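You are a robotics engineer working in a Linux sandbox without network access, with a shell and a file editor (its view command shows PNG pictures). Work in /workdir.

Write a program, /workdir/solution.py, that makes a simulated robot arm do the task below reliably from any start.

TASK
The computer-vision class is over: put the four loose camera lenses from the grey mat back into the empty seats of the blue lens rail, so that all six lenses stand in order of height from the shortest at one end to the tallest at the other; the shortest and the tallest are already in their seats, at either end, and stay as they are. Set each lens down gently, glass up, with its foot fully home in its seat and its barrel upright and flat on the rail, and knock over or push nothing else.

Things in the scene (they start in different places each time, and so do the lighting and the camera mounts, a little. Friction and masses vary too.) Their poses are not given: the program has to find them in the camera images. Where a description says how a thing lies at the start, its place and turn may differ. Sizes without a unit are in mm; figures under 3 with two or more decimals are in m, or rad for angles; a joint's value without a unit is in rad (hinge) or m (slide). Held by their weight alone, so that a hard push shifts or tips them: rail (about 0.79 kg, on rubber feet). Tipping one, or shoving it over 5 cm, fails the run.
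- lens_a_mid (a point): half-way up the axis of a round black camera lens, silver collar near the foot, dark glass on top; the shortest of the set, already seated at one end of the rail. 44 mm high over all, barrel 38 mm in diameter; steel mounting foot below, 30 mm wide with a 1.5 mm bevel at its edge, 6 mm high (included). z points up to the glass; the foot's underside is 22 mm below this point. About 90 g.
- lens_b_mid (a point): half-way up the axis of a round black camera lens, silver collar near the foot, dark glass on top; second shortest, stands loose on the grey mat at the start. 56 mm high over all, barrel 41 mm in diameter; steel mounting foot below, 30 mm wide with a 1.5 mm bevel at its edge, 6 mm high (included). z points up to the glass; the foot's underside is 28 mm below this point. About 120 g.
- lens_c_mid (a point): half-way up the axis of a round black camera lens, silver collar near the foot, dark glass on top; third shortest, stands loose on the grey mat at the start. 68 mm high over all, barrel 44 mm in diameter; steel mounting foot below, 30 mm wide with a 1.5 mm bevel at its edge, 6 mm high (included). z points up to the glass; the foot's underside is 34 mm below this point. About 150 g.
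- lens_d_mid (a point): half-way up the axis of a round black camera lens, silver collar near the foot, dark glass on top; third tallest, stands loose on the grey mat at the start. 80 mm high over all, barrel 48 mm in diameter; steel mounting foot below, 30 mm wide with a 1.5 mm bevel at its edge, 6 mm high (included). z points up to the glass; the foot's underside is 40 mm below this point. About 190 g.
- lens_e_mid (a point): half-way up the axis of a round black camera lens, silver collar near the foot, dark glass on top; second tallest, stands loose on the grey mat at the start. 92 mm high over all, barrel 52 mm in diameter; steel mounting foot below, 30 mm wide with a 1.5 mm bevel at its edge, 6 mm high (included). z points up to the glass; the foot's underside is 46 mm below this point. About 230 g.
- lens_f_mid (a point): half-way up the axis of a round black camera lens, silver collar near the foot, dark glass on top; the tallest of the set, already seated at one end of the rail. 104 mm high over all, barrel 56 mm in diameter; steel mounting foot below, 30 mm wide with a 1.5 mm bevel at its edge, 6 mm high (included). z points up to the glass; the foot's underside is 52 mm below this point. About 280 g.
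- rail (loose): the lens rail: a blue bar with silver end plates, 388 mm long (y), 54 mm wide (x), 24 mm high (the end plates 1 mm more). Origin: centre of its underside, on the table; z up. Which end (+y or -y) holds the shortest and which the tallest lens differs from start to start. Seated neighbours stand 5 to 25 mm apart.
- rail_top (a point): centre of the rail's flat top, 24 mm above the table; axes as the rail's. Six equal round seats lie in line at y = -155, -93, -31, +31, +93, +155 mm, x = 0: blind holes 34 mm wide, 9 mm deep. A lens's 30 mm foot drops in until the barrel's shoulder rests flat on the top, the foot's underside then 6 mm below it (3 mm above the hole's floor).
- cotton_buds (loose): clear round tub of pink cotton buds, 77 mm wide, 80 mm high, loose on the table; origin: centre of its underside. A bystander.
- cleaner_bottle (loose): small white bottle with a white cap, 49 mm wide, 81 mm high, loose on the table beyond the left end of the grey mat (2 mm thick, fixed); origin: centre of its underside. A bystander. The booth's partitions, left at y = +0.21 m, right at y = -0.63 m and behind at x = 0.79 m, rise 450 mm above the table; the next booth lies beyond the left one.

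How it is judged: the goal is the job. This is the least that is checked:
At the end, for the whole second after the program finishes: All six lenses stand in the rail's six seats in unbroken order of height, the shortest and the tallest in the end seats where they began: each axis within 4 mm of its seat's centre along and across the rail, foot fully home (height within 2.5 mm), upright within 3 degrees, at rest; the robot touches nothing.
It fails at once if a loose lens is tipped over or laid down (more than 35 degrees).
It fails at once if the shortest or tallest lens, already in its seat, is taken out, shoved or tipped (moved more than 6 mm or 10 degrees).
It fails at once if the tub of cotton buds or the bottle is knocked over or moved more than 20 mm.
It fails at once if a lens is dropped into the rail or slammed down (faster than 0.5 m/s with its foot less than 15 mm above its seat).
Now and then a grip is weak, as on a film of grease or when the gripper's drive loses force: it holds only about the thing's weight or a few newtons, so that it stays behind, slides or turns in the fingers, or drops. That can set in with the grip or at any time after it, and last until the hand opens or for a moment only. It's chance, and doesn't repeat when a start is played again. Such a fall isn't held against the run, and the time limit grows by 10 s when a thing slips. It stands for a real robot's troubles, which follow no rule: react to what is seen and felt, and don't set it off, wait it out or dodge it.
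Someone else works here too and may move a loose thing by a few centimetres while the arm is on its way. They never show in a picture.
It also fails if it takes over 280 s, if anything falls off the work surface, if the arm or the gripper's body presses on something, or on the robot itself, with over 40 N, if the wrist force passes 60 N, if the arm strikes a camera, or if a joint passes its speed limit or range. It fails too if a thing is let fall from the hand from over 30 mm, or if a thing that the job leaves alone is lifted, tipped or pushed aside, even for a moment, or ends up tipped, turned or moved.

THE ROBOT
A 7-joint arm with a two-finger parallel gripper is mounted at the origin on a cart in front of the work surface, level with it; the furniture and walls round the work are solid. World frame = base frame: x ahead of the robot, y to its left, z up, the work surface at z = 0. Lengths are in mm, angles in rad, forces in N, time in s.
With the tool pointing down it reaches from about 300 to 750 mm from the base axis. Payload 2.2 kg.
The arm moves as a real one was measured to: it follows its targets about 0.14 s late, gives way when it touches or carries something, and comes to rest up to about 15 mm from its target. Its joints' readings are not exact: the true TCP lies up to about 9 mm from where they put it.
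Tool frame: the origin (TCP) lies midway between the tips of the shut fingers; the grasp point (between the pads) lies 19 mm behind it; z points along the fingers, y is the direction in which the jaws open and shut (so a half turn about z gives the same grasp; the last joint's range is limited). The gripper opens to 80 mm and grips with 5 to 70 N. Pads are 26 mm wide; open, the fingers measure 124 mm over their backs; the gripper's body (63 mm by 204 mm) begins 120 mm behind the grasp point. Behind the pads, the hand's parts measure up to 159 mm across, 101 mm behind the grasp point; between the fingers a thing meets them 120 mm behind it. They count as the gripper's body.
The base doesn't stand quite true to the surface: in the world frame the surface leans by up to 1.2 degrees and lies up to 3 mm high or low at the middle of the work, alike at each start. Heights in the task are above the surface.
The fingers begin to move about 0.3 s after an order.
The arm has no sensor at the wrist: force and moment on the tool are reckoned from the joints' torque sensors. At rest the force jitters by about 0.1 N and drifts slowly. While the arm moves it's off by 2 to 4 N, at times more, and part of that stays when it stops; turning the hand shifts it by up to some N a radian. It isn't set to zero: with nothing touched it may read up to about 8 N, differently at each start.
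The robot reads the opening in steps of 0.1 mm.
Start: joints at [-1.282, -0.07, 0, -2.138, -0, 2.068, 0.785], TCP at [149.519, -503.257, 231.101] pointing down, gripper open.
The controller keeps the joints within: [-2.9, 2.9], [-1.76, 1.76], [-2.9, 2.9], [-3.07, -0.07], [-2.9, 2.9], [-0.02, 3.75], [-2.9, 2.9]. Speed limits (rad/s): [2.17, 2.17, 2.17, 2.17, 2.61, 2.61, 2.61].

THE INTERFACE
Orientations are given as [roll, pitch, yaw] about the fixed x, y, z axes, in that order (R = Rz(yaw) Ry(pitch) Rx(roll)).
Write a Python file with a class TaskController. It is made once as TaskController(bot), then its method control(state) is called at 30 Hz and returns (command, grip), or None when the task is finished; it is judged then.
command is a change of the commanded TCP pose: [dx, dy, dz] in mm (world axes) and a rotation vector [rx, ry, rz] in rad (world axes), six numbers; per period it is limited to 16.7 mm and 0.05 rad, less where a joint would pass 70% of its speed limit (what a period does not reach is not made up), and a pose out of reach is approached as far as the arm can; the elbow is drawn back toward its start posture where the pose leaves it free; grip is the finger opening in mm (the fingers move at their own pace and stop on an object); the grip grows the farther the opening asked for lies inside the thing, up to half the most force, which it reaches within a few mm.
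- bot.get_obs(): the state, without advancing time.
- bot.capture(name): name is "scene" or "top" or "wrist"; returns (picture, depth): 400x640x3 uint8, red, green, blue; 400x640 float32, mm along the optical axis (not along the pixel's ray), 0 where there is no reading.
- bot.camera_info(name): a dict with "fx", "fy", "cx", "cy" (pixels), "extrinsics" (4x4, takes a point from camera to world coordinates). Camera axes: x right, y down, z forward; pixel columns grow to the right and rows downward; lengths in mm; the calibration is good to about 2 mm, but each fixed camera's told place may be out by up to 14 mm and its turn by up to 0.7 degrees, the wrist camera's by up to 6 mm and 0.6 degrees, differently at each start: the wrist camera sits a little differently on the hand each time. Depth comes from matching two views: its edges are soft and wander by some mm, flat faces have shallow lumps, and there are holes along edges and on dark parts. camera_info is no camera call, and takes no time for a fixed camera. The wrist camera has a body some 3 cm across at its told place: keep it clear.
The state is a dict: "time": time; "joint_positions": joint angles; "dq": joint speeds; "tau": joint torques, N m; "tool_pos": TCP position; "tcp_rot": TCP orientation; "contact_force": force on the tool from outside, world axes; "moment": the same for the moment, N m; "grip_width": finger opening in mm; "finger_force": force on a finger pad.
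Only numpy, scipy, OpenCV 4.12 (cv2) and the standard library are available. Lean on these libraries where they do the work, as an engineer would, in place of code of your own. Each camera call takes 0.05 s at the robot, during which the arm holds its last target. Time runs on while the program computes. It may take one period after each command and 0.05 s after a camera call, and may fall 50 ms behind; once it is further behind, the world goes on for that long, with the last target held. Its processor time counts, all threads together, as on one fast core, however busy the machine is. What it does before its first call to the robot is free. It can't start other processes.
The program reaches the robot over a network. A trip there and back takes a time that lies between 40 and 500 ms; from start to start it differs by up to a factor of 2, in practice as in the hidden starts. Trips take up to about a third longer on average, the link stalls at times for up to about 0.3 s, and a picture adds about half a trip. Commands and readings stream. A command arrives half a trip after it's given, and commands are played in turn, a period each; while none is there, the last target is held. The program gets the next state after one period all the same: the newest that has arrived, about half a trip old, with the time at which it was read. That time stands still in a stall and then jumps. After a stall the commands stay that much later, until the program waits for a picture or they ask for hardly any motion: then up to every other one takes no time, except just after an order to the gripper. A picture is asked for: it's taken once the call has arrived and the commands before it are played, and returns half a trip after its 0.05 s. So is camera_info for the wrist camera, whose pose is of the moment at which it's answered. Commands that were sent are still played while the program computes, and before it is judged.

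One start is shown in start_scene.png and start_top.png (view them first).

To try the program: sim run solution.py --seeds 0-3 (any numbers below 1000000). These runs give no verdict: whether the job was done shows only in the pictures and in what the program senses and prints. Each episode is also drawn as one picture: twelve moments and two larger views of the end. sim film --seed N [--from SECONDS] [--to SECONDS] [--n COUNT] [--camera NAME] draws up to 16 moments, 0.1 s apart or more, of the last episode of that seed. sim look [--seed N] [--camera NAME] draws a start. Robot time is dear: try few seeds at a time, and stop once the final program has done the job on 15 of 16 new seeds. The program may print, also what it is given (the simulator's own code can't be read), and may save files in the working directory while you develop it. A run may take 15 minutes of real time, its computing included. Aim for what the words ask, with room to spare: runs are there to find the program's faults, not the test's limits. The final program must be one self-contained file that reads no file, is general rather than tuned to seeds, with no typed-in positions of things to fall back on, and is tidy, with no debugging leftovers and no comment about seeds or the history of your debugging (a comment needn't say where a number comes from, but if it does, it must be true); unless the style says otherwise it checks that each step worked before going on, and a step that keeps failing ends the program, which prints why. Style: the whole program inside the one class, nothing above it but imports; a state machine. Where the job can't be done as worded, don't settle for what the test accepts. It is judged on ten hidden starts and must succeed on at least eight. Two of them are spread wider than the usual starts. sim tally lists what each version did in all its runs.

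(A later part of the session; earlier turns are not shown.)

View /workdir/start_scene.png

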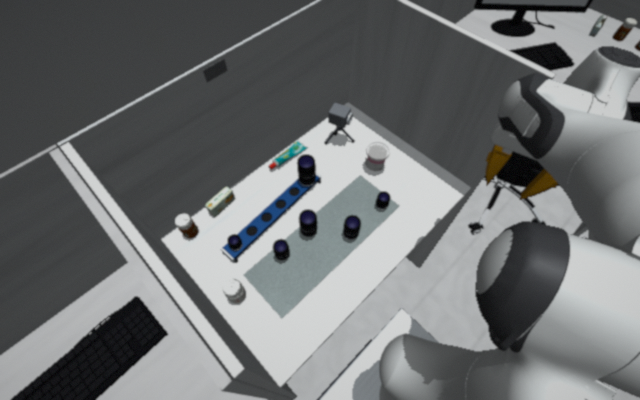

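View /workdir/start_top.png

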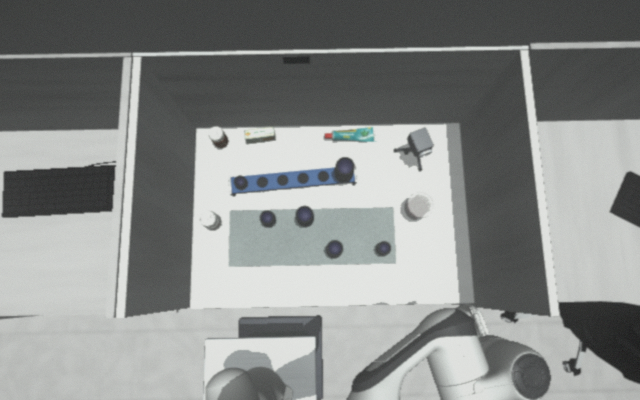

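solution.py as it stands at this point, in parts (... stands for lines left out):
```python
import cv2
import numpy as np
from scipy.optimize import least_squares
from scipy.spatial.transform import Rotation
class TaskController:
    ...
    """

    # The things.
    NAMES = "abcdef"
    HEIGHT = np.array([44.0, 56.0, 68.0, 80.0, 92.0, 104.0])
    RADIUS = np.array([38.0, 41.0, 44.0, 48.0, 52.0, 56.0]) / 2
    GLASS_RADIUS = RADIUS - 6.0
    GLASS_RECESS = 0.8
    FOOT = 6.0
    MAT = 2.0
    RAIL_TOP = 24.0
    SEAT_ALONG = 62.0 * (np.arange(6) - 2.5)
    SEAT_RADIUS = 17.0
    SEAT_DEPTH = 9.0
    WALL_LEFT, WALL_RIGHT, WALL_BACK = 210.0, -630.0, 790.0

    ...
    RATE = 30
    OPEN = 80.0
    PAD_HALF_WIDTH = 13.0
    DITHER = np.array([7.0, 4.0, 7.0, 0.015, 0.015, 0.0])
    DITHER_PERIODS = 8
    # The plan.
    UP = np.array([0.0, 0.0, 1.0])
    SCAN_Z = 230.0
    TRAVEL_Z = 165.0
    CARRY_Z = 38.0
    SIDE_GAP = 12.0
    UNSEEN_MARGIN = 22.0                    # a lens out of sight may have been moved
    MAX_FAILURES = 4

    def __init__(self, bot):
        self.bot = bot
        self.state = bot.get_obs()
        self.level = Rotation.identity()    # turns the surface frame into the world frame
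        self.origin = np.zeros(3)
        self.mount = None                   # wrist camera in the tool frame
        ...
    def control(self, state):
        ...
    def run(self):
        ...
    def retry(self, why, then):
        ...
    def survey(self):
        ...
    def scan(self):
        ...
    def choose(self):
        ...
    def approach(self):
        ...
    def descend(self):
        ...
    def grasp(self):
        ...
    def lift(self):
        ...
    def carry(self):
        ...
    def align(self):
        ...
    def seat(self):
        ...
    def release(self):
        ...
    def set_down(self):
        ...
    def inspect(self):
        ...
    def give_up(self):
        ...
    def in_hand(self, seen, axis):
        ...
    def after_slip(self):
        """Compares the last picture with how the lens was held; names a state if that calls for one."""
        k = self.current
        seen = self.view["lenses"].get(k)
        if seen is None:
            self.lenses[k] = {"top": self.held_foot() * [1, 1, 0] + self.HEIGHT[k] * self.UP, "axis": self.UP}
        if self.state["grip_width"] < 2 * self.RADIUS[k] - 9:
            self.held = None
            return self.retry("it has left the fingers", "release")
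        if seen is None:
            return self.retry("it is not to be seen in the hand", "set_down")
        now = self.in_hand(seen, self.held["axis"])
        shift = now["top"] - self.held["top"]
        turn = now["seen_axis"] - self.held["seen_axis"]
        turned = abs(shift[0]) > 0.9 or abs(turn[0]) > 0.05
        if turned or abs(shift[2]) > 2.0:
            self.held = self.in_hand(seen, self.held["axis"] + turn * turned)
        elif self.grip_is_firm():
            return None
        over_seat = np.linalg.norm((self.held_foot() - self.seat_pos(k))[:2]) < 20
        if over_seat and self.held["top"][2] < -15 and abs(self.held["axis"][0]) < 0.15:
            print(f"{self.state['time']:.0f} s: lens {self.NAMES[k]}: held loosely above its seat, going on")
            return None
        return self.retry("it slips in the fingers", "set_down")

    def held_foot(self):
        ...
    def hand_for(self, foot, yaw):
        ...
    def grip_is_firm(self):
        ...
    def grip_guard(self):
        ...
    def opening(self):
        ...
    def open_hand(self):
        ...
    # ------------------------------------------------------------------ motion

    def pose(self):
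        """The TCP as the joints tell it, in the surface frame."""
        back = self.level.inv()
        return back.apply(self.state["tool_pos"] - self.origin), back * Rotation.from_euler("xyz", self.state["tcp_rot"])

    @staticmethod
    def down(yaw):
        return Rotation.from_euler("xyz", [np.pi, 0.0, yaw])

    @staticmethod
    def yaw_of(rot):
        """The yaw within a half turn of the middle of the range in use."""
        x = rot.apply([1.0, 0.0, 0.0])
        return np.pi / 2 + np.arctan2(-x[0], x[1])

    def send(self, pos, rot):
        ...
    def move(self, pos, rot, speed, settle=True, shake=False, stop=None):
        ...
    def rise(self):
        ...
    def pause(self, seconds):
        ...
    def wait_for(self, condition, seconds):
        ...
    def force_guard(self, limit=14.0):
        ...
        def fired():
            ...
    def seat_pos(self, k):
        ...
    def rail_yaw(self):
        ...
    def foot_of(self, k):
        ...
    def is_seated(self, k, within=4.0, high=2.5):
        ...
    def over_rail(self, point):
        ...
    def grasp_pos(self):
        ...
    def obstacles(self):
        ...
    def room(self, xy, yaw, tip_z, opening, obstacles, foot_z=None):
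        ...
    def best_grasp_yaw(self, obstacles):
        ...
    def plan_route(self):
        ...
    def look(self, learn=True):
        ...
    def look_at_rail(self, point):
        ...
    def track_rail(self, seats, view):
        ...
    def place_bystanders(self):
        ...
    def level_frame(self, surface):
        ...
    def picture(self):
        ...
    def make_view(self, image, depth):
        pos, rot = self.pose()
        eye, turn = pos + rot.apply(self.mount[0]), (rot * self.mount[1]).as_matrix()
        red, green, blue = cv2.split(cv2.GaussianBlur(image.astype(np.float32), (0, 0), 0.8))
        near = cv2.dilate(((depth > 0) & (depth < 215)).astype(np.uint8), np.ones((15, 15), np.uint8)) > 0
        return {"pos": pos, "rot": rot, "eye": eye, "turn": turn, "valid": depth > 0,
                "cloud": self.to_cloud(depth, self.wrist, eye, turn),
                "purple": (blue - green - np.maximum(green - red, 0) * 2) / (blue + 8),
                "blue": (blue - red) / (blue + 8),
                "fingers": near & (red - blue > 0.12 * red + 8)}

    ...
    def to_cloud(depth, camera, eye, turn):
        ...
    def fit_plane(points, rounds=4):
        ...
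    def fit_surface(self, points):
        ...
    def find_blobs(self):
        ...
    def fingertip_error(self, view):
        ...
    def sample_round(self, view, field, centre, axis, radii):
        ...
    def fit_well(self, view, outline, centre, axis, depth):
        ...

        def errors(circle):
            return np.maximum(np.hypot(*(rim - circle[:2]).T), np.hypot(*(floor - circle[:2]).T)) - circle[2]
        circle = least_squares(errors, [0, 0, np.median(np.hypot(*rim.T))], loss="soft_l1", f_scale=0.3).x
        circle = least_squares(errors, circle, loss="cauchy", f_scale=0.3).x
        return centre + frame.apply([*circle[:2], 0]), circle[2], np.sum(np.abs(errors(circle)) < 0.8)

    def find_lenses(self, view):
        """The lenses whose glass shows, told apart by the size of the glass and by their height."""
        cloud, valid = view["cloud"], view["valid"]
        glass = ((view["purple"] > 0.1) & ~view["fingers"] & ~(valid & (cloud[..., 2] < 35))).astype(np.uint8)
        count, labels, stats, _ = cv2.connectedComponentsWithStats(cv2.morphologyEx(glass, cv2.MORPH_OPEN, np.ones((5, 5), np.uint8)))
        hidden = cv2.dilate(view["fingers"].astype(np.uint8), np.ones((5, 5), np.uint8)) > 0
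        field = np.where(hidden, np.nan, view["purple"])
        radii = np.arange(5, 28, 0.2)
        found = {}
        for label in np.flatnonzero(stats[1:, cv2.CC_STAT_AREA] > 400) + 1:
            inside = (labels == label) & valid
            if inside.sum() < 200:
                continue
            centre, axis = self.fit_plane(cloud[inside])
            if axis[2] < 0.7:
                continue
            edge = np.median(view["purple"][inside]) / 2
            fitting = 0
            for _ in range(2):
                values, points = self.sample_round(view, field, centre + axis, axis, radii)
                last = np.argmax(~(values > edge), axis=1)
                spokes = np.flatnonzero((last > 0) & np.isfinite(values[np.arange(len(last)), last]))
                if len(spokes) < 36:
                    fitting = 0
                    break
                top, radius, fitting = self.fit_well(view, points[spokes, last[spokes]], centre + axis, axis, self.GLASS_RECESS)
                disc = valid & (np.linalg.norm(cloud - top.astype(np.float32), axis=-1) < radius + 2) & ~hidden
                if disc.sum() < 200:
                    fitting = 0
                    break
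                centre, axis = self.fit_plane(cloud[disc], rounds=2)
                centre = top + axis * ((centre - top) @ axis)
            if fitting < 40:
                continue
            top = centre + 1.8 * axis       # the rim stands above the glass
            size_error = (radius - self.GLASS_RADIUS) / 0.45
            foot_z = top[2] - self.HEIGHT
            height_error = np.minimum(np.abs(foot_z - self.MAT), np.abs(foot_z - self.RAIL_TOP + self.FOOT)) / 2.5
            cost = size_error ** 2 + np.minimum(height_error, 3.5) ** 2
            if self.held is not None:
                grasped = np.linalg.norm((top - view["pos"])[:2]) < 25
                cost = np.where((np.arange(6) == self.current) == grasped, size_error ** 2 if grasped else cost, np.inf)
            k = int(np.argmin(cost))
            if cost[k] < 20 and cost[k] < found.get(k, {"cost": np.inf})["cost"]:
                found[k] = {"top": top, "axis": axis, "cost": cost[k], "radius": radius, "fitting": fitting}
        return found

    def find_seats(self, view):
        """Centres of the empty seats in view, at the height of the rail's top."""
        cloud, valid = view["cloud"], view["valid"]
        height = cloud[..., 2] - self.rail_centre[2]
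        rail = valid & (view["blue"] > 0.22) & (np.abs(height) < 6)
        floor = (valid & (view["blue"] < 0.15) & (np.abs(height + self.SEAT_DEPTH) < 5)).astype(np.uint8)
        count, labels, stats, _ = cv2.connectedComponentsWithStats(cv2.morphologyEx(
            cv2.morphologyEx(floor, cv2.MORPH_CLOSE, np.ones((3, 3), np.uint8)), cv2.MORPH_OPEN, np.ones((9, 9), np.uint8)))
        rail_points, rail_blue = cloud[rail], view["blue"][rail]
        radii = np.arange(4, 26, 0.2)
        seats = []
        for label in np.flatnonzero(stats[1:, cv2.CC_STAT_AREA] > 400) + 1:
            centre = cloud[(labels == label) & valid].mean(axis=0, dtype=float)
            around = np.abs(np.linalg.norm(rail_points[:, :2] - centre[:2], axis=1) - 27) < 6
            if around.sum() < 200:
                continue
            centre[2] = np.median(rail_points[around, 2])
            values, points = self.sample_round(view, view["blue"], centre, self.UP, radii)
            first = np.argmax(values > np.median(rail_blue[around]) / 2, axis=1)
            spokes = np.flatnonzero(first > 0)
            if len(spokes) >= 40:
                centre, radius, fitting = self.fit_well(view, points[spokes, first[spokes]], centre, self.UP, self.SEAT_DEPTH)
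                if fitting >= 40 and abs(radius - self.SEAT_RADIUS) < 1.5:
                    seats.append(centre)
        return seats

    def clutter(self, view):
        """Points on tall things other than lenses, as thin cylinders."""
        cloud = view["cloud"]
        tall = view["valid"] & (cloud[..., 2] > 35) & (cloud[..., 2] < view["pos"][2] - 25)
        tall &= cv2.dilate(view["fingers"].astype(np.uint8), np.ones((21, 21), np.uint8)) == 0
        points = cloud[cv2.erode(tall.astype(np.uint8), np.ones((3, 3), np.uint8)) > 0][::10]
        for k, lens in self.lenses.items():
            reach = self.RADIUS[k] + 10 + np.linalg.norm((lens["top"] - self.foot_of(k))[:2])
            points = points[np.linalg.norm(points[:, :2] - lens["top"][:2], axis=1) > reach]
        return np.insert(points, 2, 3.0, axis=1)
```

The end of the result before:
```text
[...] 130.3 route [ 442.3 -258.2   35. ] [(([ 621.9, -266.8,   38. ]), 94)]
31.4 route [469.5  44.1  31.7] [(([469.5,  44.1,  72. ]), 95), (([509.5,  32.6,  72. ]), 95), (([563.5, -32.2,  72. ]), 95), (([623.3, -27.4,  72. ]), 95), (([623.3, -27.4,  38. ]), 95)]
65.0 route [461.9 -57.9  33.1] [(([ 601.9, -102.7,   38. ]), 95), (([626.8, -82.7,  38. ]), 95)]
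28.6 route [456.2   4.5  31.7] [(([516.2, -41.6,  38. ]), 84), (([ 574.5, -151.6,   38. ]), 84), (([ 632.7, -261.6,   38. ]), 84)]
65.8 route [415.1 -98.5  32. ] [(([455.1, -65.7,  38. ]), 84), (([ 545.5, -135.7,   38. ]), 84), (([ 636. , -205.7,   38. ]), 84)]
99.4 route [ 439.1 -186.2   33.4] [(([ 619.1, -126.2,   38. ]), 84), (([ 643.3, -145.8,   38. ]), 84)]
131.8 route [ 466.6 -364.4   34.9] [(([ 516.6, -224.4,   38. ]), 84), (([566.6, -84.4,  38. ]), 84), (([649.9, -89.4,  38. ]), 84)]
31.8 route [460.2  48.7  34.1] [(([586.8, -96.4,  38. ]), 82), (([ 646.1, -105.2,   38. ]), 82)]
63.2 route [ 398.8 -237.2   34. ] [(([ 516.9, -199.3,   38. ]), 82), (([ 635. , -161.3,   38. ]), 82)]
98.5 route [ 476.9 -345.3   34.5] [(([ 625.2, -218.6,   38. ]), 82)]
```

```bash
cd /workdir; cat > lv.py <<'E'
import pickle,glob,numpy as np,cv2,sys
from solution import *
np.set_printoptions(suppress=True,precision=2,linewidth=170)
def load(f):
    _,name,im,dep,st,d=pickle.load(open(f,'rb'))
    class B:
        def get_obs(s): return st
    c=TaskController(B());c.__dict__.update(d);return c,c.make_view(im,dep.astype(np.float32)/10),im,name
def near(id,t): return min(glob.glob('d/v%s_*'%id),key=lambda f:abs(float(f[-9:-4])-t))
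def show(items):
    rows=[]
    for id,t in items:
        c,v,im,name=load(near(id,t));print(id,t,name,{k:(l['top'],l['fitting']) for k,l in c.find_lenses(v).items()})
        p=cv2.applyColorMap(np.clip(v['purple']*600+40,0,255).astype(np.uint8),cv2.COLORMAP_TURBO);p[v['fingers']]=255;p[~v['valid']]//=2
        rows.append(np.hstack([(255*(im[...,::-1]/255)**.7).astype(np.uint8),p]))
    cv2.imwrite('o.png',np.vstack(rows))
if __name__=='__main__':
    a=sys.argv[1:];show([(a[i],float(a[i+1])) for i in range(0,len(a),2)])
E
tail -12 d/r21190_1539.txt | cut -c1-150; tail -8 d/r21248_1558.txt | cut -c1-150;  head -20 d/r21177_1531.txt; awk '$1>62 && $1<136' d/r20968_1490.txt | cut -c1-200; python3 lv.py 21190_1539 84.5 21190_1539 86 21248_1558 117.5 21248_1558 119
```

View /workdir/o.png

```text
87.9   err [ 4.9 -0.1  1.4] [-0.   0.4 -1. ] L 01 S 0 drail [-0.5 -2.2  0.1]  w80.0 f0 b [ 1.8 -0.6  6. ]
89.5   err [2.6 0.6 1.8] [-0.6 -0.4  0.5] L 012 S 0 drail [-0.7 -0.3 -0.1] tool [ 39.9  -4.2 161.7] ax [-1.   0.8] w80.0 f0 b [ 1.8 -0.6  6. ]
89.5 RETRY not where it was approach
89.5 == approach 2
91.0   err [3.7 0.8 3. ] [ 0.5 -0.  -1.4] L 01 S 0 drail [0.6 0.3 0.2]  w80.0 f0 b [ 1.8 -0.6  6. ]
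92.7   err [3.4 1.9 2. ] [-0.3 -0.6  0.4] L 012 S 0 drail [-0.7 -0.1 -0.3] tool [ 39.   -4.9 162.2] ax [-0.6  0.9] w80.0 f0 b [ 1.8 -0.6  6. ]
92.7 RETRY not where it was approach
92.7 == approach 2
94.2   err [4.1 1.6 3.3] [ 0.6 -0.2 -1.4] L 01 S 0 drail [0.6 0.1 0.1]  w80.0 f0 b [ 1.8 -0.6  6. ]
95.8   err [4.  2.6 1.6] [-0.2 -0.7  0.4] L 012 S 0 drail [-0.6 -0.4 -0. ] tool [ 37.9  -5.6 161.9] ax [-0.6  1.4] w80.0 f0 b [ 1.8 -0.6  6. ]
95.8 RETRY not where it was approach
95.8 == give_up 2
124.0   err [ 6.8 -2.9 -1.9] [-0.1  0.3  0.4] L 0 S 1 drail [ 1.5 -0.8  3.8]  w80.0 f0 b [2.4 0.  4.6]
125.6   err [-0.   2.6  2.4] [-0.6 -0.2 -1.4] L 1 S 0 drail [0. 0. 0.] tool [ 38.5  -1.5 174.2] ax [-2.4  1.8] w80.0 f0 b [2.4 0.  4.6]
125.6 RETRY not where it was approach
125.6 == approach 1
127.2   err [ 5.7 -1.7 -1.8] [0.  0.3 0.4] L 0 S 1 drail [-0.3  0.1 -1.3]  w80.0 f0 b [2.4 0.  4.6]
128.9   err [0.  3.5 2. ] [-0.5 -0.2 -1.4] L 1 S 0 drail [0. 0. 0.] tool [ 37.9  -1.5 173.9] ax [-0.7  1.7] w80.0 f0 b [2.4 0.  4.6]
128.9 RETRY not where it was approach
128.9 == give_up 1
0.0 == survey None
6.9 tips [-1.6 -2.3 -0.4]
6.9 == scan None
8.6     5 [602.4 -21.1 123.3] r0.6 72
8.6     4 [486.2 -30.7  94.5] r0.4 72
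10.2     3 [ 420.3 -187.6   81.8] r0.8 72
10.2     1 [ 626.7 -327.2   62.4] r-0.4 72
10.2     2 [ 459.  -344.4   69.8] r1.1 55
12.0     3 [ 419.8 -188.6   81.5] r0.6 72
12.0     1 [ 432.5 -274.3   57.6] r0.7 72
13.6     1 [ 432.4 -274.5   57.2] r0.6 72
13.6     2 [ 458.8 -345.5   69.4] r0.6 72
13.6 RETRY a lens is not to be seen standing scan
13.6 == scan None
16.2     5 [602.7 -19.4 123.8] r0.6 72
16.2     4 [486.5 -29.3  95. ] r0.4 72
17.9     3 [ 420.4 -187.8   81.7] r0.8 72
17.9     1 [ 626.7 -327.2   62.4] r-0.4 72
17.9     2 [ 459.2 -344.5   69.9] r1.2 49
19.6     3 [ 420.  -188.5   81.8] r0.6 72
64.4   err [0.  0.3 1.5] [ 0.  -0.2 -0.3] L 3 S 0 drail [0. 0. 0.] tool [  0.9  -0.1 -43.6] ax [-0.7  0.6] w72.0 f0 b [ 0.4 -1.9  0.5]
64.4 == grasp 3
66.6   err [0.  0.3 1.5] [ 0.  -0.2 -0.3] L 3 S 0 drail [0. 0. 0.] tool [  0.9  -0.1 -43.6] ax [-0.9  0.4] w45.9 f17 b [ 0.4 -1.9  0.5]
66.6 == lift 3
69.0   err [-3.8 -0.8 -2.9] [-0.6  0.4 -0.1] L 3 S 0 drail [0. 0. 0.] tool [  0.9  -0.1 -41.4] ax [-0.4  0.3] miss [-171.2  -40.5   10.2] w44.9 f35 b [ 3.8 -1.2  7.1]
69.0 RETRY it slips in the fingers set_down
69.0 == set_down 3
72.3   err [3.3 0.3 5.7] [ 0.3 -0.2 -0.1] L 3 S 0 drail [0. 0. 0.] tool [  0.9  -0.1 -41.5] ax [-0.5  0.5] miss [-167.9  -39.9  -22.2] w44.9 f35 b [ 3.8 -1.2  7.1]
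72.3 == release 3
75.2 == approach 3
76.7   err [ 6.4 -0.2  0.4] [ 0.5 -0.4  0. ] L 3 S 2 drail [ 0.1 -0.1  0.2] tool [-3.1 -6.6 82.8] ax [0.2 0.7] w80.0 f0 b [ 3.8 -1.2  7.1]
76.7 == descend 3
79.6   err [3.3 1.  6. ] [ 0.4 -0.3 -0.1] L 3 S 1 drail [-0.1  0.9  0.1] tool [-0.3 -3.5 20.9] ax [-0.4  0.7] w72.0 f0 b [ 0.8 -2.2  1.7]
83.0   err [ 0.4 -0.7  1.3] [ 0.2 -0.2  0. ] L 3 S 0 drail [0. 0. 0.] tool [  2.1  -0.5 -43.9] ax [-0.7  0.3] w72.0 f0 b [ 0.4 -1.5  0.6]
83.0 == grasp 3
85.2   err [ 0.4 -0.7  1.3] [ 0.2 -0.2  0. ] L 3 S 0 drail [0. 0. 0.] tool [  2.1  -0.1 -43.8] ax [-0.5  0.2] w44.9 f35 b [ 0.4 -1.5  0.6]
85.2 == lift 3
88.3   err [ 1.3 -0.  -6. ] [0.2 0.6 0.2] L 3 S 0 drail [0. 0. 0.] tool [  2.1  -0.2 -43.8] ax [-0.4  0.3] miss [-166.6  -41.     6.8] w44.9 f35 b [-0.8 -1.5 10. ]
88.3 == carry 3
88.3 route [473.4 -58.   32. ] [(array([639.6, -26. ,  38. ]), 88)]
92.3   err [-4.7 -1.1  4.3] [ 0.4 -0.1  0.7] L 43 S 0 drail [-0.6 -1.6  0.7] tool [  2.1  -0.2 -43.7] ax [-0.5  0.5] miss [-4.3 -8.2 16.4] w44.9 f35 b [ 3.5 -0.5  6.1]
92.3 == align 3
94.9   err [ 0.1 -0.2  0.7] [ 0.1 -0.   0.2] L 43 S 0 drail [0.1 0.2 0.1] tool [  2.1  -0.2 -43.8] ax [-0.6  0.5] miss [-0.  -0.4  6.6] w44.9 f35 b [ 3.4 -0.3  5.5]
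94.9 == seat 3
98.3   err [1.7 0.2 4.9] [-0.2 -0.   0.2] L 43 S 0 drail [ 0.   0.1 -0. ] tool [  2.   -0.1 -43.8] ax [-1.   0.3] miss [ 1.6 -0.2 -6. ] w44.9 f35 b [ 3.4 -0.3  5.5]
98.3 == release 3
101.0 == choose 3
102.9   err [ 6.1 -2.2 -3.4] [-0.9 -0.4 -1. ] L 321 S 1 drail [-0.5 -1.9 -0.8] 3:[ 1.4 -0.6 -0.2] w80.0 f0 b [ 3.4 -0.3  5.5]
102.9 == approach 2
105.5   err [8.2 4.5 1.5] [ 0.7  0.5 -1.2] L 21 S 1 drail [ 0.2  2.  -1.2] tool [-4.9 -8.8 96.9] ax [ 0.1 -0.4] w80.0 f0 b [ 3.4 -0.3  5.5]
105.5 == descend 2
108.7   err [3.4 2.4 4.8] [-0.3 -0.3 -0.6] L 2 S 0 drail [0. 0. 0.] tool [-1.2 -3.3 19.4] ax [-1.3  0.4] w68.0 f0 b [ 0.3 -2.4  1.2]
112.2   err [0.4 0.2 1.1] [-0.1 -0.2 -0.1] L 2 S 0 drail [0. 0. 0.] tool [  1.1  -0.3 -44. ] ax [-0.9  0.5] w68.0 f0 b [-0.  -2.6  0.2]
112.2 == grasp 2
114.5   err [0.4 0.1 1.1] [-0.1 -0.2 -0.2] L 2 S 0 drail [0. 0. 0.] tool [  1.1  -0.1 -44. ] ax [-1.1  0.3] w40.9 f35 b [-0.  -2.6  0.2]
114.5 == lift 2
117.5   err [ 1.6 -0.4 -4.5] [0.2 0.5 0.2] L 2 S 0 drail [0. 0. 0.] tool [  1.1  -0.2 -44. ] ax [-1.2  0.2] miss [-216.   -46.     9.6] w40.9 f35 b [-1.4 -2.2  8.2]
117.5 == carry 2
117.5 route [ 420.7 -126.2   33.6] [(array([ 528.6, -105.7,   38. ]), 88), (array([636.5, -85.2,  38. ]), 88)]
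119.0   err [-5.6 -1.2  6.6] [-0.2 -0.7  0.8] L 2 S 0 drail [0. 0. 0.] tool [  1.   -0.2 -36.5] ax [-1.5  0.1] miss [-202.4  -43.7   17.4] w40.8 f35 b [-1.4 -2.2  8.2]
119.0 RETRY it slips in the fingers set_down
119.0 == set_down 2
122.3   err [-3.2 -0.4  5.9] [-0.  -0.2  0.2] L 2 S 0 drail [0. 0. 0.] tool [  1.   -0.2 -36.5] ax [-1.4  0.1] miss [-205.5  -44.3  -21. ] w40.8 f35 b [-1.4 -2.2  8.2]
122.3 == release 2
125.1 == approach 2
126.6   err [ 0.9 -2.1  1.4] [-0.3 -0.3  0.2] L 21 S 1 drail [0.2 0.  0.2] tool [ 0.1 -1.3 96.5] ax [-1.   0.2] w80.0 f0 b [-1.4 -2.2  8.2]
126.6 == descend 2
129.6   err [-1.6  0.2  7.4] [-0.2 -0.3 -0.1] L 2 S 0 drail [0. 0. 0.] tool [ 1.2  1.6 22.4] ax [-0.4  0.9] w68.0 f0 b [ 0.  -2.4  1.5]
133.1   err [-0.3 -1.1  1.4] [-0.1 -0.2 -0.1] L 2 S 0 drail [0. 0. 0.] tool [  2.2   0.4 -43.7] ax [-1.1  0.5] w68.0 f0 b [ 0.3 -1.4  0.2]
133.1 == grasp 2
135.4   err [-0.3 -1.1  1.4] [-0.1 -0.2 -0.1] L 2 S 0 drail [0. 0. 0.] tool [  2.2  -0.1 -43.7] ax [-1.5  0.5] w40.9 f35 b [ 0.3 -1.4  0.2]
135.4 == lift 2
21190_1539 84.5 approach {0: (array([ 637.82, -259.71,   61.77]), np.int64(72)), 1: (array([ 451.05, -291.85,   57.78]), np.int64(72))}
21190_1539 86.0 approach {1: (array([ 450.28, -292.55,   57.95]), np.int64(72)), 2: (array([ 489.72, -351.32,   69.7 ]), np.int64(72))}
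21248_1558 117.5 approach {0: (array([ 610.24, -336.91,   60.68]), np.int64(72))}
21248_1558 119.0 approach {1: (array([ 610.76, -337.35,   56.13]), np.int64(72))}
```

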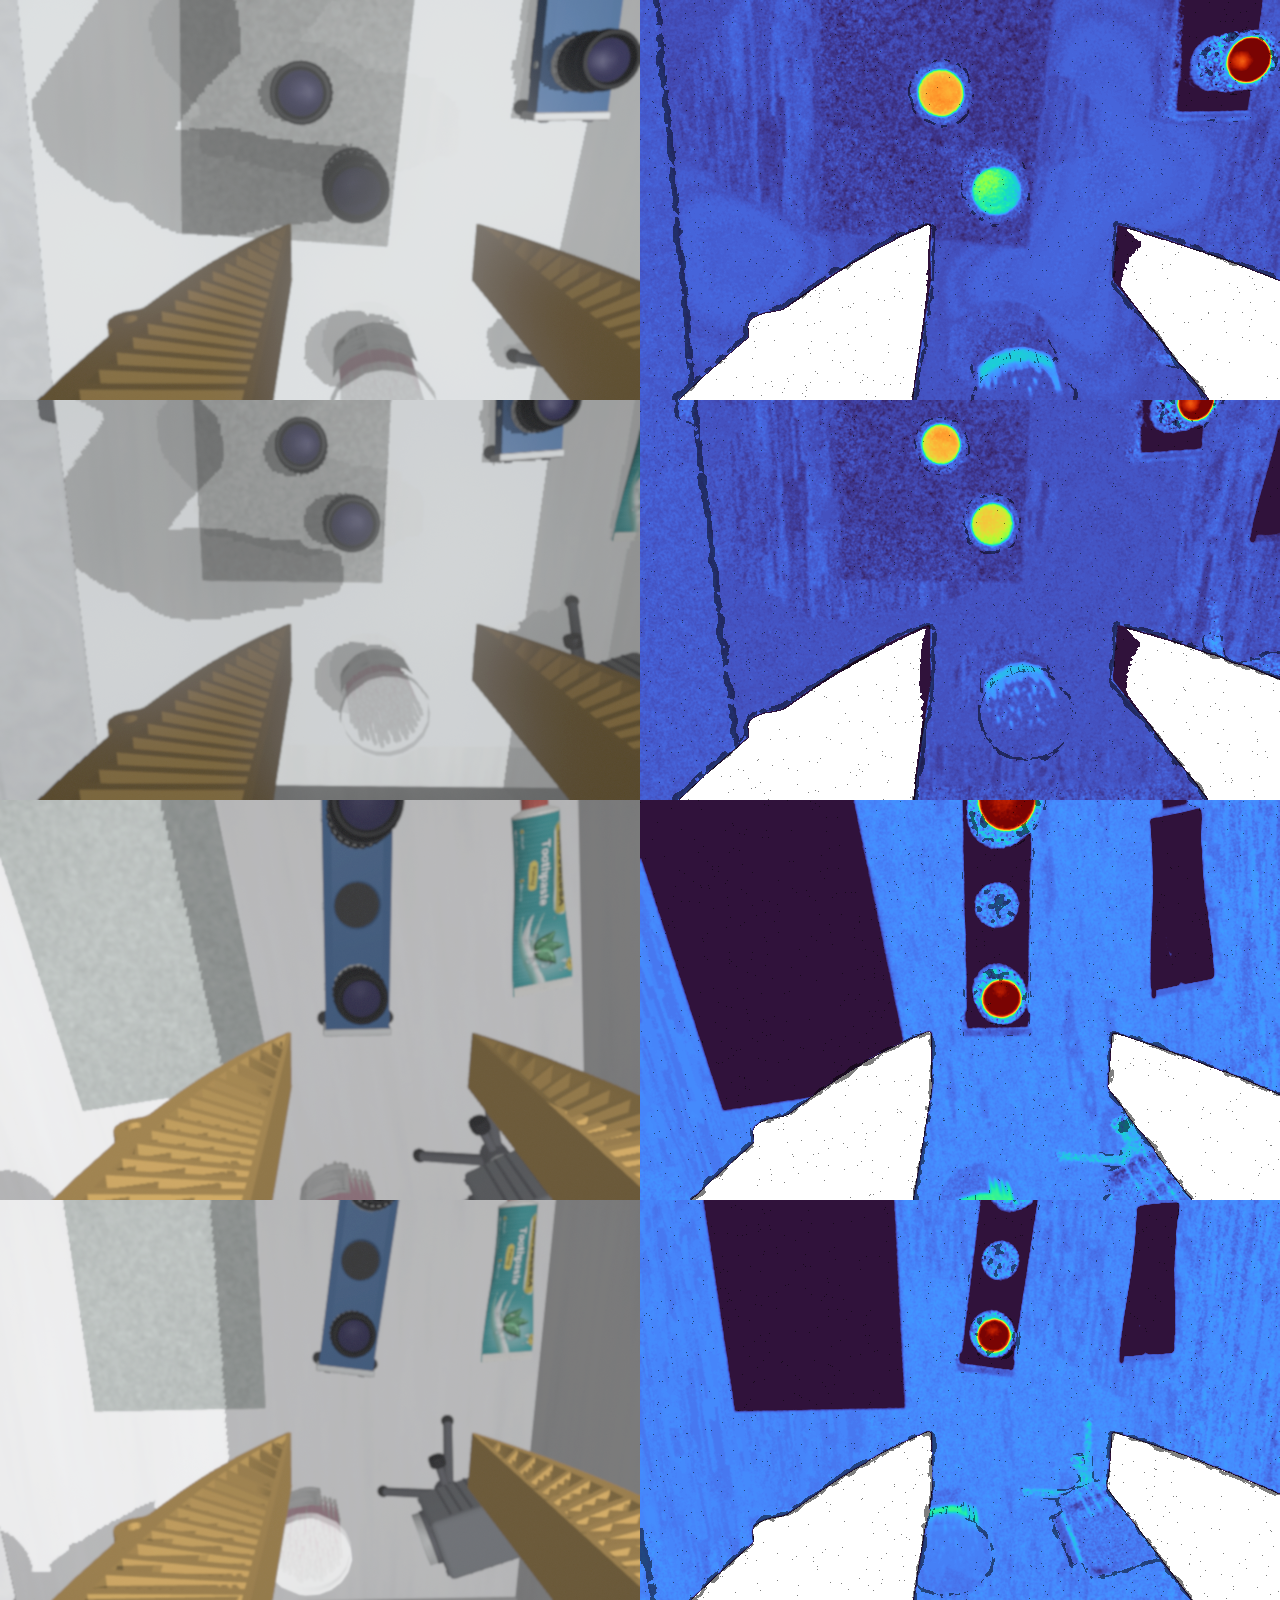

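```bash
cd /workdir; cat > st.py <<'E'
from lv import *
from collections import defaultdict
from multiprocessing import Pool
def one(f):
    c,v,im,name=load(f);out=[]
    if name=='survey':return out
    z=v['cloud'][...,2];fl=np.percentile(z[v['valid']&(abs(z)<12)],30)
    for k,l in c.find_lenses(v).items():
        d=np.linalg.norm(v['cloud']-l['top'],axis=-1);r=l['radius'];im=im.astype(float)
        g=im[(d<r-2)&v['valid']];w=im[(d>r+2)&(d<r+5)&v['valid']]
        if len(w)<10: continue
        out.append((f[3:-10],k,np.linalg.norm(l['top']-v['eye']),r-c.RADIUS[k],fl,np.percentile(g[:,2]-g[:,1],20),np.median(g[:,2]),np.mean(w[:,2]-w[:,1]),np.mean(w[:,1]-w[:,0]),np.median(w[:,2]),l['fitting']))
    return out
R=sum(Pool(4).map(one,sorted(glob.glob('d/v*'))),[])
for id in sorted({r[0] for r in R}):
    A=np.array([r[1:] for r in R if r[0]==id]);p=lambda i:np.percentile(A[:,i],[0,50,100]).round(1)
    print(id,'floor',p(3),'glass B-G',p(4),'B',p(5),'rim B-G',p(6),'G-R',p(7),'B',p(8))
A=np.array([r[1:] for r in R])
for k in range(6):
    print(k,[np.percentile(A[(A[:,0]==k)&(A[:,1]>a)&(A[:,1]<b),2],[5,50,95]).round(1) if ((A[:,0]==k)&(A[:,1]>a)&(A[:,1]<b)).any() else None for a,b in((0,200),(200,320),(320,600))])
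c,v,im,name=load(near('21248_1558',119));z=v['cloud'][...,2];print(c.fit_surface(v['cloud'][v['valid']]),c.state['dq'])
c,v,im,name=load(near('21248_1558',117.5));z=v['cloud'][...,2];print(c.fit_surface(v['cloud'][v['valid']]),c.state['dq'])
E
OMP_NUM_THREADS=1 python3 st.py; head -22 d/r21248_1558.txt
```

```text
20622_1371 floor [-1.6  0.5  2.3] glass B-G [16. 17. 31.] B [41. 45. 80.] rim B-G [-0.4  1.4  2.8] G-R [-0.3  0.8  2.1] B [21. 24. 60.]
20622_1373 floor [-1.1  0.8  2.9] glass B-G [ 7. 16. 30.] B [45. 67. 92.] rim B-G [-0.6  0.4  2.5] G-R [-1.5 -0.4  1.1] B [22. 40. 75.]
20622_1375 floor [-2.1  1.2  2.6] glass B-G [13. 14. 30.] B [37. 40. 78.] rim B-G [-0.6  0.4  1.2] G-R [-0.2  0.5  1.5] B [19. 21. 71.]
20622_1376 floor [-0.7  0.5  2.3] glass B-G [15. 30. 45.] B [ 39.  67. 102.] rim B-G [-0.3  1.1  1.8] G-R [-0.4  0.5  0.9] B [17. 27. 47.]
20968_1490 floor [-1.2  0.7  3. ] glass B-G [18. 23. 36.] B [43. 52. 89.] rim B-G [-0.7  0.8  1.5] G-R [-0.3  0.6  1.7] B [17. 22. 64.]
20968_1492 floor [-1.4  1.7  3.7] glass B-G [12. 17. 32.] B [47. 56. 86.] rim B-G [-0.4  1.2  5.2] G-R [-0.5  1.4  2.8] B [18. 41. 70.]
20968_1493 floor [-1.7  0.3  2. ] glass B-G [17. 18. 34.] B [45. 49. 85.] rim B-G [-0.1  0.7  1.7] G-R [-0.1  0.7  1.4] B [19.  29.  56.5]
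20968_1494 floor [-1.8  0.6  3.3] glass B-G [12. 14. 38.] B [34. 41. 84.] rim B-G [-0.5  0.8  2. ] G-R [-0.7  0.3  1. ] B [17. 19. 50.]
21177_1531 floor [-1.7  0.5  2.7] glass B-G [16. 17. 33.] B [41. 46. 78.] rim B-G [-0.3  0.9  2.6] G-R [-0.4  0.2  1.3] B [19. 24. 56.]
21190_1539 floor [-0.1  0.3  0.7] glass B-G [ 9. 16. 32.] B [48. 67. 94.] rim B-G [-0.9  0.9  3.7] G-R [-1.   1.   2.2] B [22. 50. 78.]
21209_1547 floor [-1.2  1.1  2.3] glass B-G [16. 18. 29.] B [42. 48. 77.] rim B-G [-0.8  0.3  1.3] G-R [-0.3  0.5  0.9] B [20. 23. 51.]
21248_1558 floor [-5.5 -0.7  2.4] glass B-G [19. 28. 35.] B [45. 68. 91.] rim B-G [-0.3  1.5  4.5] G-R [-0.9  0.2  2.1] B [19. 29. 39.]
0 [array([-6.2, -5.9, -5.9]), array([-6.2, -5.6, -5.4]), array([-6. , -5.4, -5.1])]
1 [array([-6. , -5.8, -5.7]), array([-6.2, -5.6, -5.4]), array([-6.9, -5.4, -5.1])]
2 [array([-6.1, -5.9, -5.8]), array([-6.1, -5.6, -5.3]), array([-6.5, -5.3, -5. ])]
3 [array([-6.2, -5.9, -5.8]), array([-6.2, -5.7, -5.4]), array([-6. , -5.4, -5.1])]
4 [array([-6.3, -5.9, -5.9]), array([-6.2, -5.7, -5.3]), array([-6. , -5.5, -5.1])]
5 [array([-6.5, -6.2, -6. ]), array([-6.2, -5.6, -5.4]), array([-5.8, -5.5, -5.1])]
(array([ 506.62, -381.27,   -5.52]), array([ 0., -0.,  1.])) [ 0.    0.02  0.    0.01 -0.   -0.   -0.  ]
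(array([ 530.11, -326.09,   -1.33]), array([ 0., -0.,  1.])) [ 0.   -0.    0.    0.01  0.   -0.   -0.  ]
0.0 == survey None
7.2 tips [-4.3  1.8  3.3]
7.2 == scan None
9.2     4 [462.   41.9  94.6] r0.4 72
9.2     5 [655.2 -33.  123.5] r0.6 53
9.2     1 [427.  -56.4  58.5] r0.7 53
11.2     5 [654.7 -31.4 122.6] r0.4 72
11.2     1 [426.4 -56.   58.1] r0.6 72
13.0     3 [ 399.9 -240.1   81.5] r0.7 72
13.0     1 [ 610.3 -336.3   62.3] r-0.2 46
13.0     2 [ 477.4 -346.2   69.5] r1.0 65
14.8     3 [ 399.5 -240.8   80.9] r0.6 72
14.8     0 [ 609.6 -336.9   61. ] r0.7 72
14.8     2 [ 477.3 -346.8   68.8] r0.7 72
14.8 == choose None
18.3   err [-5.6  3.8 -2.2] [1.  0.1 0.7] L 451 S 3 drail [ 2.3 -0.2  0.4] 5:[-0.6  0.1 -0.5] w80.0 f0 b [0. 0. 0.]
18.3 == approach 4
20.9   err [ 4.2 -4.  -4.5] [-0.7  0.9  1.1] L 41 S 0 drail [0. 0. 0.] tool [ 6.8 -6.1 64.9] ax [-1.5 -0.8] w80.0 f0 b [0. 0. 0.]
20.9 == descend 4
23.6   err [-0.2 -1.4 -1.6] [0.1 0.1 0.5] L 41 S 0 drail [0. 0. 0.] tool [ 2.7 -0.9 13.5] ax [-0.6 -0.1] w76.0 f0 b [0.1 1.3 1.4]
26.8   err [-0.2 -0.3  1.1] [-0.  -0.   0.1] L 4 S 0 drail [0. 0. 0.] tool [  1.4  -0.8 -43.8] ax [-0.9  0. ] w76.0 f0 b [0.3 1.6 0.4]
26.8 == grasp 4
```

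```bash
cd /workdir; cp solution.py old.py; cat > ed.py <<'E'
s=open('solution.py').read()
def rep(a,b,n=1):
    global s
    assert s.count(a)==n,(a,s.count(a)); s=s.replace(a,b)
def between(a,b,new):
    global s
    i=s.index(a);j=s.index(b,i);s=s[:i]+new+s[j:]
def save(): open('solution.py','w').write(s)
E
python3 - <<'E'
from ed import *
between('        return {"pos": pos, "rot": rot, "eye"','    @staticmethod\n    def to_cloud','''        cloud = self.to_cloud(depth, self.wrist, eye, turn)
        low = cloud[::4, ::4, 2][(depth[::4, ::4] > 0) & (np.abs(cloud[::4, ::4, 2]) < 12)]
        return {"pos": pos, "rot": rot, "eye": eye, "turn": turn, "valid": depth > 0, "cloud": cloud,
                "table": float(np.percentile(low, 30)) if low.size else 0.0,
                "purple": blue - green - 2 * np.maximum(green - red - 3, 0),
                "blue": (blue - red) / (blue + 8),
                "dark": green < 140,
                "fingers": near & (red - blue > 0.12 * red + 8)}

''')
between('    def find_lenses','    def find_seats','''    def find_lenses(self, view):
        """The lenses whose glass shows: number -> centre of its top and its axis."""
        cloud, valid = view["cloud"], view["valid"]
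        hidden = cv2.dilate(view["fingers"].astype(np.uint8), np.ones((5, 5), np.uint8)) > 0
        purple = np.where(hidden, np.nan, view["purple"])
        tall = view["dark"] & ~hidden & ~(valid & (cloud[..., 2] < 35))
        smooth = cv2.blur(view["purple"], (3, 3))
        tried = np.zeros(valid.shape, bool)
        found = {}
        for threshold in (10.0, 6.0, 3.5):      # glare and shadow wash the glass's colour out
            glass = cv2.morphologyEx((tall & (smooth > threshold)).astype(np.uint8), cv2.MORPH_OPEN, np.ones((7, 7), np.uint8))
            _, labels, stats, _ = cv2.connectedComponentsWithStats(glass)
            for label in np.flatnonzero(stats[1:, cv2.CC_STAT_AREA] > 400) + 1:
                inside = (labels == label) & valid
                if inside.sum() < 200 or (tried & inside).any():
                    continue
                lens = self.fit_glass(view, purple, inside)
                if lens is None:
                    continue
                k, lens["cost"] = self.identify(view, lens)
                if lens["cost"] < 25:
                    tried |= inside
                    if k not in found or lens["cost"] < found[k]["cost"]:
                        found[k] = lens
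        return found

    def fit_glass(self, view, purple, inside):
        """Fits a disc to a patch of glass; None if it is not round."""
        cloud = view["cloud"]
        centre, axis = self.fit_plane(cloud[inside])
        faint = np.percentile(purple[inside], 20) / 2
        around = cloud[view["valid"] & np.isfinite(purple) & (np.abs(cloud[..., 2] - centre[2]) < 25)]
        radii = np.arange(4, 30, 0.2)
        for _ in range(3):
            if axis[2] < 0.7:
                return None
            values, points = self.sample_round(view, purple, centre + axis, axis, radii)
            outline = []
            for spoke, along in zip(values, points):
                end = np.argmax(~(spoke > min(faint, 6.0)))
                if end > 12 and np.isfinite(spoke[end]):
                    outline.append(along[np.flatnonzero(spoke[:end] > spoke[end - 12] / 2)[-1] + 1])
            if len(outline) < 36:
                return None
            top, radius, fitting = self.fit_well(view, np.array(outline), centre + axis, axis, self.GLASS_RECESS)
            disc = around[np.linalg.norm(around - top.astype(np.float32), axis=1) < radius + 2]
            if len(disc) < 200:
                return None
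            middle, axis = self.fit_plane(disc, rounds=2)
            centre, before = top + axis * ((middle - top) @ axis), centre
            if np.linalg.norm(centre - before) < 0.5:
                break
        if fitting < 40:
            return None
        return {"top": centre + self.RIM_ABOVE_GLASS * axis, "axis": axis, "radius": radius}

    def identify(self, view, lens):
        """Which lens this is, by the size of its glass, its height and what it stands on; and the misfit."""
        top, cloud = lens["top"], view["cloud"]
        blur = np.linalg.norm(top - view["eye"]) / 700
        size_error = ((lens["radius"] - blur - self.GLASS_RADIUS) / 0.45) ** 2
        if self.held is not None and np.linalg.norm((top - view["pos"])[:2]) < 25:
            return self.current, size_error[self.current]
        rail = cloud[view["valid"] & (view["blue"] > 0.22) & (view["purple"] < 5)]
        rail = rail[np.abs(rail[:, 2] - view["table"] - self.RAIL_TOP) < 5]
        on_rail = np.sum(np.linalg.norm(rail[:, :2] - top[:2], axis=1) < lens["radius"] + 16) > 40
        foot_z = top[2] - view["table"] - self.HEIGHT
        loose = ((foot_z - self.MAT) / 2.5) ** 2 + 12 * on_rail
        loose[[0, 5]] = np.inf
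        seated = ((foot_z - self.RAIL_TOP + self.FOOT) / 2.5) ** 2 + 4 * (not on_rail)
        cost = size_error + np.minimum(np.minimum(loose, seated), 14)
        for k, known in self.lenses.items():
            cost[k] += 4 * (np.linalg.norm((known["top"] - top)[:2]) > 60)
        if self.held is not None:
            cost[self.current] += 6
        return int(np.argmin(cost)), cost.min()

''')
rep("    GLASS_RECESS = 0.8\n","    GLASS_RECESS = 0.8\n    RIM_ABOVE_GLASS = 1.8\n")
rep('height = cloud[..., 2] - self.rail_centre[2]','height = cloud[..., 2] - view["table"] - self.RAIL_TOP')
rep('count, labels, stats, _ = cv2.connectedComponentsWithStats(cv2.morphologyEx(\n','_, labels, stats, _ = cv2.connectedComponentsWithStats(cv2.morphologyEx(\n')
rep('''        over_seat = np.linalg.norm((self.held_foot() - self.seat_pos(k))[:2]) < 20
        if over_seat and self.held["top"][2] < -15 and abs(self.held["axis"][0]) < 0.15:
            print(f"{self.state['time']:.0f} s: lens {self.NAMES[k]}: held loosely above its seat, going on")
''','''        over_seat = np.linalg.norm((self.held_foot() - self.seat_pos(k))[:2]) < 20
        hurried = self.state["time"] > self.TIME_LIMIT - 45 * k and self.held_foot()[2] > self.RAIL_TOP
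        if (over_seat or hurried) and self.held["top"][2] < -15 and abs(self.held["axis"][0]) < 0.15:
            print(f"{self.state['time']:.0f} s: lens {self.NAMES[k]}: held loosely but still usably, going on")
''')
rep("    MAX_FAILURES = 4\n","    TIME_LIMIT = 280.0\n    MAX_FAILURES = 4\n")
save()
E
sed -i "s/,l\['fitting'\])$/,'c%.1f'%l['cost'])/" devtail.py; sed -i "s/(l\['top'\],l\['fitting'\])/(l['top'],l['cost'])/; s/v\['purple'\]\*600/v['purple']*8/" lv.py
cat > st.py <<'E'
from lv import *
import old,time
from multiprocessing import Pool
def one(f):
    c,v,im,name=load(f)
    if name=='survey':return None
    t=time.process_time();N=c.find_lenses(v);t=time.process_time()-t
    _,name,im,dep,st,d=pickle.load(open(f,'rb'));o=old.TaskController(c.bot);o.__dict__.update(d);ov=o.make_view(im,dep.astype(np.float32)/10);O=o.find_lenses(ov)
    ns=(len(c.find_seats(v)),len(o.find_seats(ov))) if c.rail_centre is not None else (0,0)
    return f,name,N,O,t,ns
cv2.setNumThreads(0)
R=[r for r in Pool(4).map(one,sorted(glob.glob('d/v*'))) if r]
D=[]
for f,name,N,O,t,ns in R:
    if set(O)-set(N) or ns[0]<ns[1] or any(l['cost']>9 for l in N.values()): print(f,name,{k:round(l['cost'],1) for k,l in N.items()},{k:l['fitting'] for k,l in O.items()},ns)
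    D+=[np.linalg.norm(N[k]['top']-O[k]['top']) for k in N if k in O]
print(len(R),sum(len(set(r[2])-set(r[3])) for r in R),np.percentile(D,[50,95,99,100]),np.percentile([r[4] for r in R],[50,100]),np.percentile([l['cost'] for r in R for l in r[2].values()],[50,95,99]))
E
OMP_NUM_THREADS=1 python3 st.py; python3 lv.py 21190_1539 84.5 21190_1539 87.9  21248_1558 119 21177_1531 10.2
```

```text
d/v20968_1490_011.2.pkl scan {3: np.float64(0.3), 0: np.float64(0.3)} {3: np.int64(72), 1: np.int64(72)} (0, 0)
d/v20968_1490_102.9.pkl choose {3: np.float64(0.6), 2: np.float64(0.0), 0: np.float64(0.2)} {3: np.int64(72), 2: np.int64(72), 1: np.int64(72)} (1, 1)
d/v21177_1531_010.2.pkl scan {3: np.float64(0.2), 0: np.float64(0.2), 2: np.float64(1.1)} {3: np.int64(72), 1: np.int64(72), 2: np.int64(55)} (0, 0)
d/v21177_1531_017.9.pkl scan {3: np.float64(0.3), 0: np.float64(0.2), 2: np.float64(2.7)} {3: np.int64(72), 1: np.int64(72), 2: np.int64(49)} (0, 0)
d/v21248_1558_013.0.pkl scan {3: np.float64(0.4), 0: np.float64(0.7), 2: np.float64(0.3)} {3: np.int64(72), 1: np.int64(46), 2: np.int64(65)} (0, 0)
d/v21248_1558_115.3.pkl choose {3: np.float64(1.3), 2: np.float64(1.0), 0: np.float64(0.2)} {3: np.int64(45), 2: np.int64(72), 1: np.int64(72)} (1, 1)
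d/v21248_1558_118.8.pkl approach {0: np.float64(0.5)} {1: np.int64(72)} (1, 1)
d/v21248_1558_122.3.pkl approach {0: np.float64(0.5)} {1: np.int64(72)} (1, 1)
d/v21248_1558_125.6.pkl approach {0: np.float64(0.5)} {1: np.int64(72)} (0, 0)
d/v21248_1558_128.9.pkl approach {0: np.float64(0.7)} {1: np.int64(72)} (0, 0)
630 26 [  0.09   0.29   0.45 196.18] [0.03 0.14] [0.69 1.87 4.19]
21190_1539 84.5 approach {0: (array([ 637.7 , -259.74,   61.73]), np.float64(0.34279093676950273)), 1: (array([ 451.  , -291.82,   57.79]), np.float64(1.9010270995984249)), 2: (array([ 490.98, -350.53,   69.57]), np.float64(2.057838045736642))}
21190_1539 87.9 approach {0: (array([ 637.21, -261.94,   61.85]), np.float64(0.35374989902274945)), 1: (array([ 450.5 , -293.54,   57.85]), np.float64(1.8614015429538175)), 2: (array([ 490.23, -352.29,   69.74]), np.float64(2.671779828862347))}
21248_1558 119.0 approach {0: (array([ 610.75, -337.41,   56.09]), np.float64(0.49913384873021116))}
21177_1531 10.2 scan {3: (array([ 420.47, -187.5 ,   81.83]), np.float64(0.16914630545107884)), 0: (array([ 626.62, -327.  ,   62.41]), np.float64(0.18191833466224805)), 2: (array([ 458.78, -344.14,   69.8 ]), np.float64(1.1117104355329042))}
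```

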